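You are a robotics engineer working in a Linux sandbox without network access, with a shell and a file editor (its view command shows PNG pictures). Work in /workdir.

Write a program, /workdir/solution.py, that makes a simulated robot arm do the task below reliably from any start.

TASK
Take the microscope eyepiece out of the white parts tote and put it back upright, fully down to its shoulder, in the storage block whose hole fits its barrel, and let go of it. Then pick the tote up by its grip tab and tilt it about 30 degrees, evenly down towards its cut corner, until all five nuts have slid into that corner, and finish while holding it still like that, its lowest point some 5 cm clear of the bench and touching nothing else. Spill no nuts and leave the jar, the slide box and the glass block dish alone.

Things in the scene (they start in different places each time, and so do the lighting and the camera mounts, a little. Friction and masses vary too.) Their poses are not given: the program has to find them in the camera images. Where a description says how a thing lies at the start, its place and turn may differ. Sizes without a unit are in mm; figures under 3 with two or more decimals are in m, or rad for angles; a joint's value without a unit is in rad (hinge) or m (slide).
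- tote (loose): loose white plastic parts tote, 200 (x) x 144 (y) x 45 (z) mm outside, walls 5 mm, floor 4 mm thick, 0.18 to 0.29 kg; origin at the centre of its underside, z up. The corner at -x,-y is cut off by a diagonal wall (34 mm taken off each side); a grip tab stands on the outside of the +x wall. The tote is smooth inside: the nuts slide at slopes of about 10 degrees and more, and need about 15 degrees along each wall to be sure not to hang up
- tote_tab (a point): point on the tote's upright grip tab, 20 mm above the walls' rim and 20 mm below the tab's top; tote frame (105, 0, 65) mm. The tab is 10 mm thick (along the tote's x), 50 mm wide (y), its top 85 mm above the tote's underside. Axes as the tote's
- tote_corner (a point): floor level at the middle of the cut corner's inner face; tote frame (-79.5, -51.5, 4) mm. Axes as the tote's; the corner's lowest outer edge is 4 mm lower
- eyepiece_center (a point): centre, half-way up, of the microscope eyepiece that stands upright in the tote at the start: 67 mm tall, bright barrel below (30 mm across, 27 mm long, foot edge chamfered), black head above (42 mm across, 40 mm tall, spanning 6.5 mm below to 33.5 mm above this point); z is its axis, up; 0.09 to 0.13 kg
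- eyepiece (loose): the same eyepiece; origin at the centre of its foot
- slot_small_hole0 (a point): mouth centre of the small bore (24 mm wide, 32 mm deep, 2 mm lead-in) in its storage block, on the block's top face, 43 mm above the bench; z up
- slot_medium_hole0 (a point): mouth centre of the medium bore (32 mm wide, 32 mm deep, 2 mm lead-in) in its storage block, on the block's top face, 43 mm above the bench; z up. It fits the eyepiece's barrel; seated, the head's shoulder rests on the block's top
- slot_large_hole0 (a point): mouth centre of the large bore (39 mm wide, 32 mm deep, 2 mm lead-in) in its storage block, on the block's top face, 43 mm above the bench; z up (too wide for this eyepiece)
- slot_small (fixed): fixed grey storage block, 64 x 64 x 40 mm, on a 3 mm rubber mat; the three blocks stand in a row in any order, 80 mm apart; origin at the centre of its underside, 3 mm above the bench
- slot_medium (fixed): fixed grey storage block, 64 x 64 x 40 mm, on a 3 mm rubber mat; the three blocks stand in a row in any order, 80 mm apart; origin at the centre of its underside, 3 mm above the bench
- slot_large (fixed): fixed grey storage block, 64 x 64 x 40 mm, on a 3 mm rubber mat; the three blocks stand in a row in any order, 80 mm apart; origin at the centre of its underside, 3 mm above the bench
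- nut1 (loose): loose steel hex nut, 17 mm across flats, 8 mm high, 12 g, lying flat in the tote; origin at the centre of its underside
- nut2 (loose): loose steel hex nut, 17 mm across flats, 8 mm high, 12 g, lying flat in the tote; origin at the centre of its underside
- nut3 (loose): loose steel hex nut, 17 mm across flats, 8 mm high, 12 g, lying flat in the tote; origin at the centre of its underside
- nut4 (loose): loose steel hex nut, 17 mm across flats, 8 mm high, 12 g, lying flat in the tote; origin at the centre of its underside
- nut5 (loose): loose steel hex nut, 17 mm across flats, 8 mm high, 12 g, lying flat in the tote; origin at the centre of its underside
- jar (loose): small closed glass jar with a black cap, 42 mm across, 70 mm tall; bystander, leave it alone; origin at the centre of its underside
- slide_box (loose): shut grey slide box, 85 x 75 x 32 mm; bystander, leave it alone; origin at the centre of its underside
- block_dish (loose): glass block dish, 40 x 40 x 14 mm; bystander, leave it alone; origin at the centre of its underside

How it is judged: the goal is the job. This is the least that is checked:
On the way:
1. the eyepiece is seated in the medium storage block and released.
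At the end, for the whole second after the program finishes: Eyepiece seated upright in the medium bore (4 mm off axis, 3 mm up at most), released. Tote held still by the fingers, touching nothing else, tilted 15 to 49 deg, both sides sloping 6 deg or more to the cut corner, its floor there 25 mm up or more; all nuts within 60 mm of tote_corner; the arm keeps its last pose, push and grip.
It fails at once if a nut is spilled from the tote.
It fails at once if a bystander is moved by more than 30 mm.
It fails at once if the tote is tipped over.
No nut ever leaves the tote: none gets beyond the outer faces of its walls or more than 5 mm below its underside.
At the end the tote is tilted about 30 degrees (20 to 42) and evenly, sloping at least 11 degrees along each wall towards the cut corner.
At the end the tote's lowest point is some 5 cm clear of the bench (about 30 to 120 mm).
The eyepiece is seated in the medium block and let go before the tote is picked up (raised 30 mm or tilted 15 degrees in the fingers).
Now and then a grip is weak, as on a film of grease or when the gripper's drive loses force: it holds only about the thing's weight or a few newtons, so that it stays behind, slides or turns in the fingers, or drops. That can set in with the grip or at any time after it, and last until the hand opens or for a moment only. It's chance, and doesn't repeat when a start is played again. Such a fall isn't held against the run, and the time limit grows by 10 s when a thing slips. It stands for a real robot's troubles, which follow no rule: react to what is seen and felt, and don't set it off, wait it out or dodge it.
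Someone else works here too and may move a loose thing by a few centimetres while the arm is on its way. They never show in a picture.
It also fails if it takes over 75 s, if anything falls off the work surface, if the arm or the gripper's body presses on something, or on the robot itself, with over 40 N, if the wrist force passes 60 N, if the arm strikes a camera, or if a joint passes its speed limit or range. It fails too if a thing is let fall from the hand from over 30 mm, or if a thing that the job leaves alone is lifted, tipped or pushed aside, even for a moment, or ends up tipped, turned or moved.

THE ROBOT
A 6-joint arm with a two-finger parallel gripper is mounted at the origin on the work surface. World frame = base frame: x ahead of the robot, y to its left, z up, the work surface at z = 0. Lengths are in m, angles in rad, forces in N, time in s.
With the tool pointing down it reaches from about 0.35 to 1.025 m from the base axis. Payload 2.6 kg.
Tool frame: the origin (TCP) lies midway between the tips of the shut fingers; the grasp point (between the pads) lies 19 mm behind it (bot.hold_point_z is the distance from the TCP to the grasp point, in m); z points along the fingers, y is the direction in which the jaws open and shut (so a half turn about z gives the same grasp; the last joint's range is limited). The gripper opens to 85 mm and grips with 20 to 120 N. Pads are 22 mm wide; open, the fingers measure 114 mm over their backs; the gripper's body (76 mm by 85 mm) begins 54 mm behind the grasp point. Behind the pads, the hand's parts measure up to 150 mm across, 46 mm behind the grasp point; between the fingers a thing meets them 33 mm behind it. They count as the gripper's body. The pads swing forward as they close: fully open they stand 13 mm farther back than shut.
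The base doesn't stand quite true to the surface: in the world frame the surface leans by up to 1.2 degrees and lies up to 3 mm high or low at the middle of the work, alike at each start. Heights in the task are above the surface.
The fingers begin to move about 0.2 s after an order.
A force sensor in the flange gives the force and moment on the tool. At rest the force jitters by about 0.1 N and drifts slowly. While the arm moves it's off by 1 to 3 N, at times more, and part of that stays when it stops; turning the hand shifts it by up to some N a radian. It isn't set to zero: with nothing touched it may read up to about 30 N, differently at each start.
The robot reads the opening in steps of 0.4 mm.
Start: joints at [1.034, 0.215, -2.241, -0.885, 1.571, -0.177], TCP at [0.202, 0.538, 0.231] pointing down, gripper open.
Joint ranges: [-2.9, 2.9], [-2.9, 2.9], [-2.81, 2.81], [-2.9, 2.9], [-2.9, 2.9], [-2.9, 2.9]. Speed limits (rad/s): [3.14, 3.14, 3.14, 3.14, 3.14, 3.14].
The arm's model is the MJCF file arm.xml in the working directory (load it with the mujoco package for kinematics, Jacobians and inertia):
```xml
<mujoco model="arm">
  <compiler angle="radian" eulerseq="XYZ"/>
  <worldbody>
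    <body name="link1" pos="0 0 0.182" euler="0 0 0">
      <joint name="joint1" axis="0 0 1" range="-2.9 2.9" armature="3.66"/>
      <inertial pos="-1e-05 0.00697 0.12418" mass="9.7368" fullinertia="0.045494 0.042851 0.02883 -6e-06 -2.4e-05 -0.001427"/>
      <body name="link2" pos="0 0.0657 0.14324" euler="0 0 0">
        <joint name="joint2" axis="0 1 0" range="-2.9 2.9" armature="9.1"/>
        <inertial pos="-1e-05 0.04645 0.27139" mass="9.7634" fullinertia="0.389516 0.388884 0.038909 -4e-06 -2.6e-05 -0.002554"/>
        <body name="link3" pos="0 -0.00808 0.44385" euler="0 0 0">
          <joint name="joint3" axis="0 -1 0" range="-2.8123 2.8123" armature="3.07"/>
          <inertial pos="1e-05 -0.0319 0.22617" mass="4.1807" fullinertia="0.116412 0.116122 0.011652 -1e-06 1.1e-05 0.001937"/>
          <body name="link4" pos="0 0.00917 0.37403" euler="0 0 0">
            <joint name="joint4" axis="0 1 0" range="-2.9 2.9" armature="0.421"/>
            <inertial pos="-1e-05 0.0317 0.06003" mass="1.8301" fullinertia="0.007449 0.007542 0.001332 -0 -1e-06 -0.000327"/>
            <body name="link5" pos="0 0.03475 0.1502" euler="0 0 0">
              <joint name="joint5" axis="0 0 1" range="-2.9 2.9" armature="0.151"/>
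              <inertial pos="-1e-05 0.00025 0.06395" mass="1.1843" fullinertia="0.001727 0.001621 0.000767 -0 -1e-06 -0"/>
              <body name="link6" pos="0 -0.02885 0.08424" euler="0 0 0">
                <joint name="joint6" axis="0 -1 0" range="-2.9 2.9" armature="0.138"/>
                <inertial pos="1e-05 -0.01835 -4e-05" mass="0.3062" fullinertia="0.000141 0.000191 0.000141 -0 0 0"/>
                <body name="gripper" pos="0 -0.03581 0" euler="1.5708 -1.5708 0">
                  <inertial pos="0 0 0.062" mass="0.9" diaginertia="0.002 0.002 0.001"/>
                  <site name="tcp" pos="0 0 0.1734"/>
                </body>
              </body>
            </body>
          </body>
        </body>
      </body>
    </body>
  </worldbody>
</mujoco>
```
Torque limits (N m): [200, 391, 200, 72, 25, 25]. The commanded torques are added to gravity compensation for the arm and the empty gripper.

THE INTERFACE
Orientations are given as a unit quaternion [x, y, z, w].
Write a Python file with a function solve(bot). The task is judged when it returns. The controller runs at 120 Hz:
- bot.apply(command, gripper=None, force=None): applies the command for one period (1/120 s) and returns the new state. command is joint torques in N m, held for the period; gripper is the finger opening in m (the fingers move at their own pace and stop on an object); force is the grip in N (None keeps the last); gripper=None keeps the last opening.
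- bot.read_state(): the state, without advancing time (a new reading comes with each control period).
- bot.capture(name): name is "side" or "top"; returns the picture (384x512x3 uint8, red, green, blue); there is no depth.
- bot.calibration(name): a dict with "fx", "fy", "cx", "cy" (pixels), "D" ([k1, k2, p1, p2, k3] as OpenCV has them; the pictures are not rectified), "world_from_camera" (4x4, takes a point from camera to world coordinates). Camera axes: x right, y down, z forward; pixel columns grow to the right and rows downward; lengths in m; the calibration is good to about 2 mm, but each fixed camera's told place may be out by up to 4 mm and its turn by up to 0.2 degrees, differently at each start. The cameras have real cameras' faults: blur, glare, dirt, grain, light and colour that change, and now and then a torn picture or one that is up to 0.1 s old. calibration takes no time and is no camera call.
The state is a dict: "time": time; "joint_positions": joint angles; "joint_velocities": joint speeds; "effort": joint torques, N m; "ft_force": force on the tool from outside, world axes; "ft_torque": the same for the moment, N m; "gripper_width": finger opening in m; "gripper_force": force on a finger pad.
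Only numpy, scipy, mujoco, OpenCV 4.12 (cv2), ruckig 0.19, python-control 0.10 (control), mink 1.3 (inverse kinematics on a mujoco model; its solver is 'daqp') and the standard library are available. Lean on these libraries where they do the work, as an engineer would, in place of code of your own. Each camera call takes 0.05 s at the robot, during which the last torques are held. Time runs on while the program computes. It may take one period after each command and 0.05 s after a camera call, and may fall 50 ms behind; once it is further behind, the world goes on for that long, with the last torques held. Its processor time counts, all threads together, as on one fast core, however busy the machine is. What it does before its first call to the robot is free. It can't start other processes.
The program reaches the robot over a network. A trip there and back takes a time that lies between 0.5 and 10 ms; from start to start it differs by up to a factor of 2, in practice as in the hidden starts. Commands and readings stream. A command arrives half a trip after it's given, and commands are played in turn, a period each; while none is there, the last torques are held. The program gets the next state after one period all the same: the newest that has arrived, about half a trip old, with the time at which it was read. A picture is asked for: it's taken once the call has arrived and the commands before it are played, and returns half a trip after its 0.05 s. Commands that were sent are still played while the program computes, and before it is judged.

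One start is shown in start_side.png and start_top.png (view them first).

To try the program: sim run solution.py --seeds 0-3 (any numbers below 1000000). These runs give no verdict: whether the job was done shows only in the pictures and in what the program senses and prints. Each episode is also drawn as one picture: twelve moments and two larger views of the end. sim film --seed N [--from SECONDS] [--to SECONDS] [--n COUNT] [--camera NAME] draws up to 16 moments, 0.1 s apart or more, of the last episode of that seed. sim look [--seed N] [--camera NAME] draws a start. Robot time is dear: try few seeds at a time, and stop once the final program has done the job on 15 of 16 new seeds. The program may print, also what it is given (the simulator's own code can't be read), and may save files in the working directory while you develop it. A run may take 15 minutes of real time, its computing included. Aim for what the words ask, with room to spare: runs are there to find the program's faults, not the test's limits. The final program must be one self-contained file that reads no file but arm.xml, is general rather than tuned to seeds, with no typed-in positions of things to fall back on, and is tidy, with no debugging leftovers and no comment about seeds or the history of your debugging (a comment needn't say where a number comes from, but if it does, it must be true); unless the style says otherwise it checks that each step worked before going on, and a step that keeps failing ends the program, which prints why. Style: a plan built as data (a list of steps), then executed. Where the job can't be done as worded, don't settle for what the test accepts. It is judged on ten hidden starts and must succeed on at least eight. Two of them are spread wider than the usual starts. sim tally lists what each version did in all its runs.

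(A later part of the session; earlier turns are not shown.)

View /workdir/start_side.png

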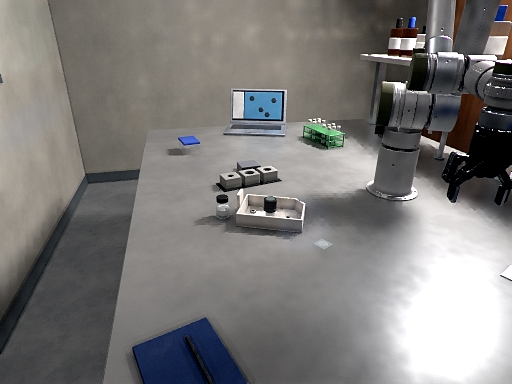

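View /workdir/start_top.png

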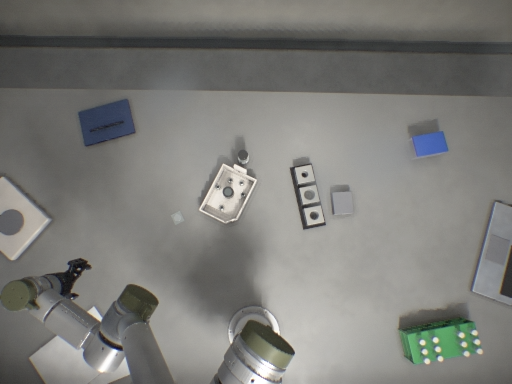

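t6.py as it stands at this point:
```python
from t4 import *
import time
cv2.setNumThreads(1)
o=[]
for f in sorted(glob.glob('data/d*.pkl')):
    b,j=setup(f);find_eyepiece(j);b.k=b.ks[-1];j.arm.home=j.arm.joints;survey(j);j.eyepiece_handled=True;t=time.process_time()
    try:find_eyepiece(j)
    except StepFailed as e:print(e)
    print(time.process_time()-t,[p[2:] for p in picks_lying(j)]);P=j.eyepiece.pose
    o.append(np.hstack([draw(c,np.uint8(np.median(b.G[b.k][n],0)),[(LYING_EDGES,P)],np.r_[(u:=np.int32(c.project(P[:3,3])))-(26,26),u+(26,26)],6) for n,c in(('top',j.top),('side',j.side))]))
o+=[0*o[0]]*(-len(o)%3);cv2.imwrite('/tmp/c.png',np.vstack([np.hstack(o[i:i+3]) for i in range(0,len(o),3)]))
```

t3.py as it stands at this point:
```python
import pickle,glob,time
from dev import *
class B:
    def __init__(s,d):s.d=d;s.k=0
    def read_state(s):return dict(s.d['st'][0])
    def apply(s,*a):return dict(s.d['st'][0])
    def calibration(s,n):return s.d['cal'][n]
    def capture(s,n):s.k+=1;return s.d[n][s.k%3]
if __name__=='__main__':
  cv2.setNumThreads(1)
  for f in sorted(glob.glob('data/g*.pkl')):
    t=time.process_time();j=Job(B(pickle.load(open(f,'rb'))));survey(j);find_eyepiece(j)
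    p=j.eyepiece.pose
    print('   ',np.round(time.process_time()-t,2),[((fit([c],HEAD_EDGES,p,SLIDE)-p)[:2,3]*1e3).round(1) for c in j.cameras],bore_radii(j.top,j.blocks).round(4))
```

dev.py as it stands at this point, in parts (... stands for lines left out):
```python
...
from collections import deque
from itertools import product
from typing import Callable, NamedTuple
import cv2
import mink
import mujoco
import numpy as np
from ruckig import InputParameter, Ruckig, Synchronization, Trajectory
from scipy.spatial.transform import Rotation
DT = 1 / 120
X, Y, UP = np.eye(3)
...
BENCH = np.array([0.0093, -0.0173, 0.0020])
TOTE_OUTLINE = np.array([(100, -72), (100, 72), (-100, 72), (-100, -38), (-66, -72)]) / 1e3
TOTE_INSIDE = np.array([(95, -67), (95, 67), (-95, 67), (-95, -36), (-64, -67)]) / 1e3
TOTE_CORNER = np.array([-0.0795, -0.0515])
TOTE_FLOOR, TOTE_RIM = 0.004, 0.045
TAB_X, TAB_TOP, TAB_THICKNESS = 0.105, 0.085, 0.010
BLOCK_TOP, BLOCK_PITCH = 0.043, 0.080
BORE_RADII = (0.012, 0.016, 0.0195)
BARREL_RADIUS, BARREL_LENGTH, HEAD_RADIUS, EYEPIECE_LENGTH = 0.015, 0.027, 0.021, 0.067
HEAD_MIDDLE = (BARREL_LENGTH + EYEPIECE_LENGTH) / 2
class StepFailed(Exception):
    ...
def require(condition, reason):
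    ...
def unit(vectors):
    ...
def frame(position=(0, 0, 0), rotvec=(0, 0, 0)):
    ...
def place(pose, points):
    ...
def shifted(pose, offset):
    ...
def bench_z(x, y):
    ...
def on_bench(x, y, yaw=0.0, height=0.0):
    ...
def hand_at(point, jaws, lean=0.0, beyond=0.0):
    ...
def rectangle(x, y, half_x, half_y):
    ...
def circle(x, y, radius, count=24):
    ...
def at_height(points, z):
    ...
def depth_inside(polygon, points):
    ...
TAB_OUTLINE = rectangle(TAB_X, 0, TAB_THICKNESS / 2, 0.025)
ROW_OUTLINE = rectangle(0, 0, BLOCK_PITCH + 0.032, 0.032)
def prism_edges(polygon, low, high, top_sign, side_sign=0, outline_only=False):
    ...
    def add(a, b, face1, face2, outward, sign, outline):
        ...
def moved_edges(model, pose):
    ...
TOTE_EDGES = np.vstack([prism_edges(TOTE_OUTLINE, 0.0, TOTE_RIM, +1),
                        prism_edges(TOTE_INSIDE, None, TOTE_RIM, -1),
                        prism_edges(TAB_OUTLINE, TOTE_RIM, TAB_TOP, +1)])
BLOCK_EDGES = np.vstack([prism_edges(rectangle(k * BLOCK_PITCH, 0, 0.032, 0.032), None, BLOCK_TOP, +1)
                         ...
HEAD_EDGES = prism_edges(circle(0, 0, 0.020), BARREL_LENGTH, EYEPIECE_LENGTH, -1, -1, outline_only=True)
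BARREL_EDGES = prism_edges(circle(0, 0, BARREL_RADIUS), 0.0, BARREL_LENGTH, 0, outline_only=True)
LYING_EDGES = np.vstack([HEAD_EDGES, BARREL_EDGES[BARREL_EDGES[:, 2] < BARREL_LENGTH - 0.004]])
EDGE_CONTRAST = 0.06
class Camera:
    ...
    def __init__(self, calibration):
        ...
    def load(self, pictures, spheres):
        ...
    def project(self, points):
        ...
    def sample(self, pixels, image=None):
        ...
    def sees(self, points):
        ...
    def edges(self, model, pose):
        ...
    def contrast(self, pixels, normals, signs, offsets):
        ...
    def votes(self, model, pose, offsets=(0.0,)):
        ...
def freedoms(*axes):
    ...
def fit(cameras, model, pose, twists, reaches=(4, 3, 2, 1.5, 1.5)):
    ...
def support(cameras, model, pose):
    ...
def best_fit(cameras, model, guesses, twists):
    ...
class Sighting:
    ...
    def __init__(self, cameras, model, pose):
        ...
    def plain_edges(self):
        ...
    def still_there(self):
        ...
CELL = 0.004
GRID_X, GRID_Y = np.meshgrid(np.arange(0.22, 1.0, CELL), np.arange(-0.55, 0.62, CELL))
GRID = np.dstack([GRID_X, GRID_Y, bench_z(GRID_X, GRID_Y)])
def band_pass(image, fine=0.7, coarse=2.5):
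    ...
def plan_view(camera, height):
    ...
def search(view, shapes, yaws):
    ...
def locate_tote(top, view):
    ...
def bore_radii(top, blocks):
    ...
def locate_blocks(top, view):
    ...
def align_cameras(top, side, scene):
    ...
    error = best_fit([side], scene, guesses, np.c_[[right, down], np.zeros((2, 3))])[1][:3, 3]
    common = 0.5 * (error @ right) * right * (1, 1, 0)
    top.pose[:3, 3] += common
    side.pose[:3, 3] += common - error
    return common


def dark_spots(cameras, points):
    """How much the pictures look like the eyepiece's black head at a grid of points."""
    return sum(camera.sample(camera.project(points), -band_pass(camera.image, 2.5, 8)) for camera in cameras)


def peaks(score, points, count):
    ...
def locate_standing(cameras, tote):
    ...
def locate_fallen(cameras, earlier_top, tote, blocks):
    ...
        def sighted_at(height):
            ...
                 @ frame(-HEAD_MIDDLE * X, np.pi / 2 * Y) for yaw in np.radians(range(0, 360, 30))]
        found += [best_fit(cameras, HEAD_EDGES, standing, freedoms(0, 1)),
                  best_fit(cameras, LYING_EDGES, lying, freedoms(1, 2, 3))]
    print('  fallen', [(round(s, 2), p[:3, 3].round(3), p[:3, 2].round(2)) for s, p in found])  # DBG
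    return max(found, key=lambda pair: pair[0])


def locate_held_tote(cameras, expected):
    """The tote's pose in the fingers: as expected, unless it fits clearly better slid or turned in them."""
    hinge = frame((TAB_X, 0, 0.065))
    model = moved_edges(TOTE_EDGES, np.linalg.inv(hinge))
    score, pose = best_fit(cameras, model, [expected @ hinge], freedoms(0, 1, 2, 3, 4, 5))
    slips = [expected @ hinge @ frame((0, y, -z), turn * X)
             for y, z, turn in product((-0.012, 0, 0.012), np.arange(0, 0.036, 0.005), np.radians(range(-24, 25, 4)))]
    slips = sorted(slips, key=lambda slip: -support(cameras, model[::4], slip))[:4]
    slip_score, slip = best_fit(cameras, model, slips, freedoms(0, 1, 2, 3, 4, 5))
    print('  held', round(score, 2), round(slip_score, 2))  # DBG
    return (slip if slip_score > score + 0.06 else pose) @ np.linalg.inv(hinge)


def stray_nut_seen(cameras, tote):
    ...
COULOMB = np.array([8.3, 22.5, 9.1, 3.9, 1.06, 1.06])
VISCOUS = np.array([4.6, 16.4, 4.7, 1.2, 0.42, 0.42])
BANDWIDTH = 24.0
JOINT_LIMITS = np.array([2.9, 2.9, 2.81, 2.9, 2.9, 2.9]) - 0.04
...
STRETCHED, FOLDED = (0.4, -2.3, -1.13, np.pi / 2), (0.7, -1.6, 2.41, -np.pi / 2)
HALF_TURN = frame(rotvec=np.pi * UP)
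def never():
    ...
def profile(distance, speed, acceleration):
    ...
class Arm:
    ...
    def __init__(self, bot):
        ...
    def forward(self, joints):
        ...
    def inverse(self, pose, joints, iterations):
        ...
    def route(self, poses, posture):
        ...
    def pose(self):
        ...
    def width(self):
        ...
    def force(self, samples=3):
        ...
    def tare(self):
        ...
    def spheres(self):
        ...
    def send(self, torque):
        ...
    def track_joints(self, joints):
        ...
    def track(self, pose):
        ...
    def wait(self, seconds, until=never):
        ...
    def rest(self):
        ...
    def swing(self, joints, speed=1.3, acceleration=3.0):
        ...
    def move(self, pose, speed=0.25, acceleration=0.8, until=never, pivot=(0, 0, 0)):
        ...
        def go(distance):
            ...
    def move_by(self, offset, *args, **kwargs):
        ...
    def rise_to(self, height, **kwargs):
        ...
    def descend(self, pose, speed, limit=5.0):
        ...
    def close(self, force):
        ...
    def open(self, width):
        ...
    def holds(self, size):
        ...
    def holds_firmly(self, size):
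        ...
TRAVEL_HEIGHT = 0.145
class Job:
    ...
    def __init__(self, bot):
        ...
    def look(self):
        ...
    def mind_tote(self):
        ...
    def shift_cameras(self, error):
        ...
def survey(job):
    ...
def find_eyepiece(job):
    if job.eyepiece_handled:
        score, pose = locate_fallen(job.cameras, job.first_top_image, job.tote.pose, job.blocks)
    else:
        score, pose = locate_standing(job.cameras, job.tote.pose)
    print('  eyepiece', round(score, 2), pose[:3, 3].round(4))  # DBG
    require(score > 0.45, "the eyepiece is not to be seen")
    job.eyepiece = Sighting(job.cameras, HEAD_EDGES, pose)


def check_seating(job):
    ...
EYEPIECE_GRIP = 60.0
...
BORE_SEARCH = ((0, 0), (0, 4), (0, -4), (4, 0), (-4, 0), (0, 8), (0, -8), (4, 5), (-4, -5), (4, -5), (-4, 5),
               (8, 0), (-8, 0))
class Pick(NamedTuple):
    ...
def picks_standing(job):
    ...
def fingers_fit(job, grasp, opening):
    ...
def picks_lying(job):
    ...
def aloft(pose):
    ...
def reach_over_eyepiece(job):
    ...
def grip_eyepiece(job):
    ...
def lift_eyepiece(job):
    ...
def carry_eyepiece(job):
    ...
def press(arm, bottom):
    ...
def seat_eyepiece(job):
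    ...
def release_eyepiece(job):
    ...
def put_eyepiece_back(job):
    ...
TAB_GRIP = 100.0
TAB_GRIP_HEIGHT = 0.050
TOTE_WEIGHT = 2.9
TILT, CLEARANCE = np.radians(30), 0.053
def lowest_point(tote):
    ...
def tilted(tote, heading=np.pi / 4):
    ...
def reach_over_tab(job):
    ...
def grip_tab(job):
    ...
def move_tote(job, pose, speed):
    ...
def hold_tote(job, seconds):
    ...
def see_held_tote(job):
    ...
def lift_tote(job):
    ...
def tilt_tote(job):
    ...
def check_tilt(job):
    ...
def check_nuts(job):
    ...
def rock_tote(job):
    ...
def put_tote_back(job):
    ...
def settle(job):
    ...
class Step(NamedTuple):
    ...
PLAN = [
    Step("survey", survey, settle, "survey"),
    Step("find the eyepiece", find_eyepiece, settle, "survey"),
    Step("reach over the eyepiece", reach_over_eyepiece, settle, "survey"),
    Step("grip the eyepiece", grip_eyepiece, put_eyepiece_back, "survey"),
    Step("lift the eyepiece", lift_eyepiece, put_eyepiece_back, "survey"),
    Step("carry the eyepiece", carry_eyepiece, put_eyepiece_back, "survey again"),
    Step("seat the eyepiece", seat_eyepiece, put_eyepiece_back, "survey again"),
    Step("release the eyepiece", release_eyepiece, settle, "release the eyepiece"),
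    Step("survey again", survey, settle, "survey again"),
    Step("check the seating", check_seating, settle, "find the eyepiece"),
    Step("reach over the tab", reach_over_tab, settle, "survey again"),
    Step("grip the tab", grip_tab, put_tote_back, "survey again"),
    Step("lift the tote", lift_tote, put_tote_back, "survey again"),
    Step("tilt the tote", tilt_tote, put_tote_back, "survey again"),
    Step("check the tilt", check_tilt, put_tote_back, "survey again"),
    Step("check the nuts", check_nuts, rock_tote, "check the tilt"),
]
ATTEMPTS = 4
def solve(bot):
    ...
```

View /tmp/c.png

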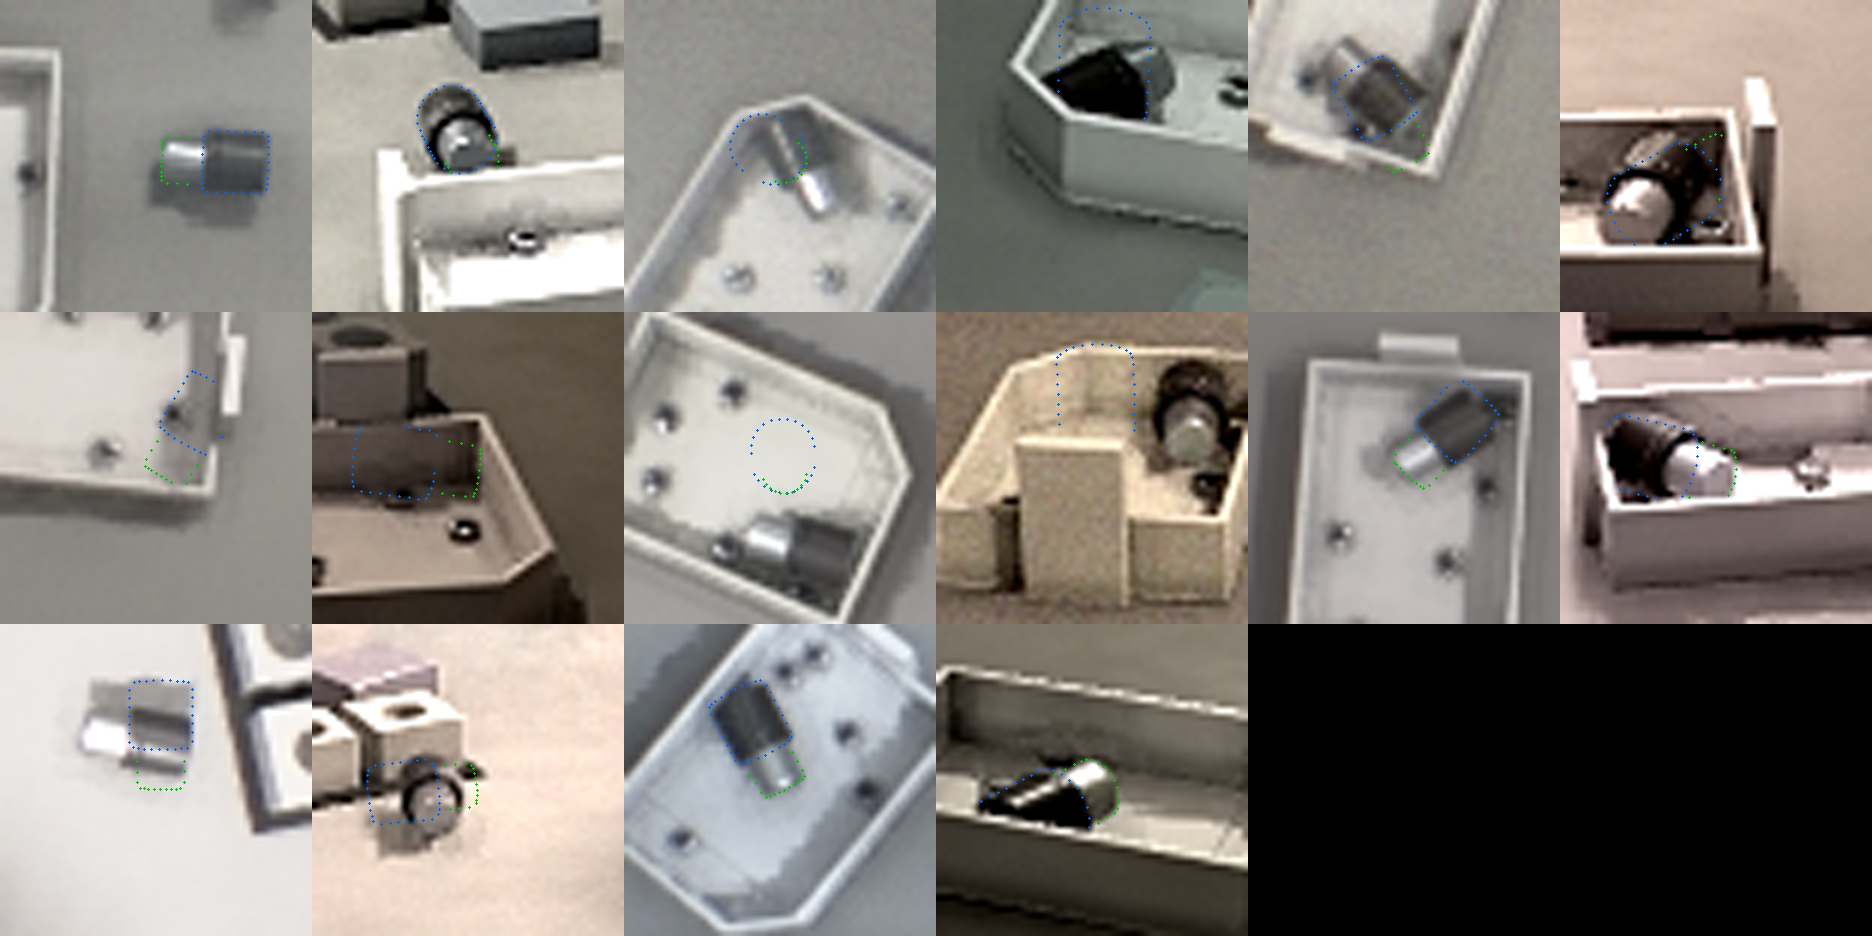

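```bash
cd /workdir; python - <<'E'
s=open('dev.py').read()
a=s.index('def dark_spots');b=s.index('def locate_held_tote')
s=s[:a]+'''def eyepiece_shading(cameras, poses, lying):
    """For each pose, how well the pictures show a black head and, lying down, a bright barrel beside it."""
    top, side = cameras

    def shades(camera, points, lift=0.0):
        return camera.sample(camera.project(np.einsum("nij,kj->nki", poses[:, :3, :3], points)
                                            + poses[:, None, :3, 3] + lift * UP))

    head = np.vstack([at_height(circle(0, 0, 0.012, 4), z) for z in (0.035, 0.058)])
    black = (1 - shades(side, head, 0.008 * lying) / 0.6).clip(0).mean(1)
    inside = shades(top, head).mean(1)
    beside = shades(top, at_height(circle(0, 0, 0.030, 4), HEAD_MIDDLE)).mean(1)
    barrel = shades(top, np.outer((0.007, 0.019), UP), 0.012).mean(1) if lying else beside
    return black + np.tanh(4 * (beside - inside)) / 2 + np.tanh(3 * (barrel - inside)) / 2


def locate_eyepiece(cameras, poses, lying):
    """The best of the given poses after refinement, with its score."""
    poses, chosen = np.array(poses), []
    shading = eyepiece_shading(cameras, poses, lying)
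    for _ in range(10 if lying else 3):
        chosen.append(poses[shading.argmax()])
        near = np.linalg.norm(poses[:, :3, 3] - chosen[-1][:3, 3], axis=1) < 0.012
        shading[near] = -np.inf
    model, twists = (LYING_EDGES, freedoms(1, 2, 3)) if lying else (HEAD_EDGES, freedoms(0, 1))
    poses = np.array([fit(cameras, model, pose, twists, (3, 2, 1.5, 1.5)) for pose in chosen])
    scores = [support(cameras, model, pose) for pose in poses] + eyepiece_shading(cameras, poses, lying) / 2
    print('  cand', lying, np.sort(scores)[::-1][:5].round(2))  # DBG
    return scores.max(), poses[scores.argmax()]


def at_spots(pose, spots):
    poses = np.tile(pose, (len(spots), 1, 1))
    poses[:, :3, 3] = spots + pose[:3, 3] - on_bench(0, 0)[:3, 3]
    return poses


def locate_standing(cameras, tote):
    """The eyepiece upright on the tote's floor."""
    spots = GRID[depth_inside(TOTE_INSIDE, place(np.linalg.inv(tote), GRID)) > BARREL_RADIUS]
    return locate_eyepiece(cameras, at_spots(on_bench(0, 0, 0, TOTE_FLOOR), spots), False)


def locate_fallen(cameras, earlier_top, tote, blocks):
    """The eyepiece standing or lying anywhere. Outside the tote it is sought only where the top
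    picture has changed most since `earlier_top`, which rules out the jar with its black cap."""
    top, grid = cameras[0], GRID[::2, ::2]
    change = top.sample(top.project(grid + 0.035 * UP), cv2.GaussianBlur(np.abs(top.image - earlier_top), (0, 0), 3))
    in_tote = depth_inside(TOTE_INSIDE, place(np.linalg.inv(tote), grid))
    on_row = depth_inside(ROW_OUTLINE, place(np.linalg.inv(blocks), grid))
    changed = (change >= np.sort(change[in_tote < -0.015])[-250]) & (in_tote < -0.015)
    spots = np.vstack([grid[in_tote > 0.014] + TOTE_FLOOR * UP, grid[changed & (on_row < -0.014)],
                       grid[changed & (on_row > 0)] + BLOCK_TOP * UP])
    in_bores = place(blocks, [(k * BLOCK_PITCH, 0, BLOCK_TOP - BARREL_LENGTH) for k in (-1, 0, 1)])
    lying = [at_spots(on_bench(0, 0, yaw, HEAD_RADIUS) @ frame(-HEAD_MIDDLE * X, np.pi / 2 * Y), spots)
             for yaw in np.radians(range(0, 360, 20))]
    return max(locate_eyepiece(cameras, at_spots(on_bench(0, 0), np.vstack([spots, in_bores])), False),
               locate_eyepiece(cameras, np.vstack(lying), True), key=lambda found: found[0])


'''+s[b:]
s=s.replace('require(score > 0.45, "the eyepiece is not to be seen")','require(score > 0.8, "the eyepiece is not to be seen")')
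open('dev.py','w').write(s)
E
python t6.py | grep -v tote | cut -c1-150; python t3.py | grep -A0 cand
```

View /tmp/c.png

```text
  cand False [1.77 1.77 1.77]
  eyepiece 1.77 [0.5327 0.1123 0.0043]
  cand False [0.93 0.89 0.69]
  cand True [1.3  1.21 1.2  1.09 1.05]
  eyepiece 1.3 [ 0.5444 -0.0312  0.0208]
0.4711234580000001 [(0.042, 0.06, True), (0.042, 0.06, True), (0.042, 0.06, True), (0.042, 0.06, True), (0.042, 0.06, True), (0.042, 0.054000000000000
  cand False [1.71 1.71 1.7 ]
  eyepiece 1.71 [0.4985 0.2688 0.0052]
  cand False [1.1  0.99 0.84]
  cand True [1.43 1.42 1.16 1.12 1.08]
  eyepiece 1.43 [0.494  0.2463 0.0262]
0.31039373999999986 [(0.03, 0.041999999999999996, False), (0.03, 0.038, False)]
  cand False [1.43 1.42 1.42]
  eyepiece 1.43 [0.5401 0.2    0.0044]
  cand False [1.22 1.08 0.72]
  cand True [1.29 1.1  1.05 1.02 0.96]
  eyepiece 1.29 [0.4773 0.2434 0.0265]
0.2688590609999997 []
  cand False [1.77 1.77 1.76]
  eyepiece 1.77 [0.5235 0.1075 0.0045]
  cand False [0.87 0.64 0.57]
  cand True [1.01 0.93 0.93 0.87 0.83]
  eyepiece 1.01 [0.4475 0.0479 0.0267]
0.2848596990000001 []
  cand False [1.81 1.81 1.81]
  eyepiece 1.81 [0.6068 0.0556 0.0029]
  cand False [1.11 0.67 0.66]
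  cand True [1.38 1.3  1.28 1.25 1.2 ]
  eyepiece 1.38 [0.5021 0.0372 0.0257]
0.29532154099999985 []
  cand False [1.53 1.53 1.27]
  eyepiece 1.53 [0.5676 0.0795 0.0036]
  cand False [0.84 0.82 0.7 ]
  cand True [1.24 1.23 1.22 1.17 1.15]
  eyepiece 1.24 [0.6384 0.0669 0.0234]
0.3345290219999999 []
  cand False [1.71 1.71 1.65]
  eyepiece 1.71 [0.5317 0.186  0.0045]
  cand False [1.1  0.91 0.76]
  cand True [1.18 1.16 1.13 1.12 1.04]
  eyepiece 1.18 [ 0.5312 -0.2203  0.0207]
0.3197126749999999 [(0.042, 0.06, True), (0.042, 0.06, True), (0.042, 0.06, True), (0.042, 0.06, True), (0.042, 0.06, True), (0.042, 0.054000000000000
  cand False [1.76 1.76 1.76]
  eyepiece 1.76 [0.4672 0.2093 0.0056]
  cand False [1.29 1.18 0.99]
  cand True [1.4  1.39 1.21 1.14 1.13]
  eyepiece 1.4 [0.4812 0.1917 0.0264]
0.2852961599999997 [(0.042, 0.054000000000000006, False), (0.042, 0.052000000000000005, False), (0.03, 0.041999999999999996, False), (0.03, 0.038, Fal
  cand False [1.74 1.73 1.73]
Traceback (most recent call last):
  File "/workdir/t3.py", line 14, in <module>
    print('   ',np.round(time.process_time()-t,2),[((fit([c],HEAD_EDGES,p,SLIDE)-p)[:2,3]*1e3).round(1) for c in j.cameras],bore_radii(j.top,j.blocks).round(4))
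                                                                          ^^^^^
NameError: name 'SLIDE' is not defined
```

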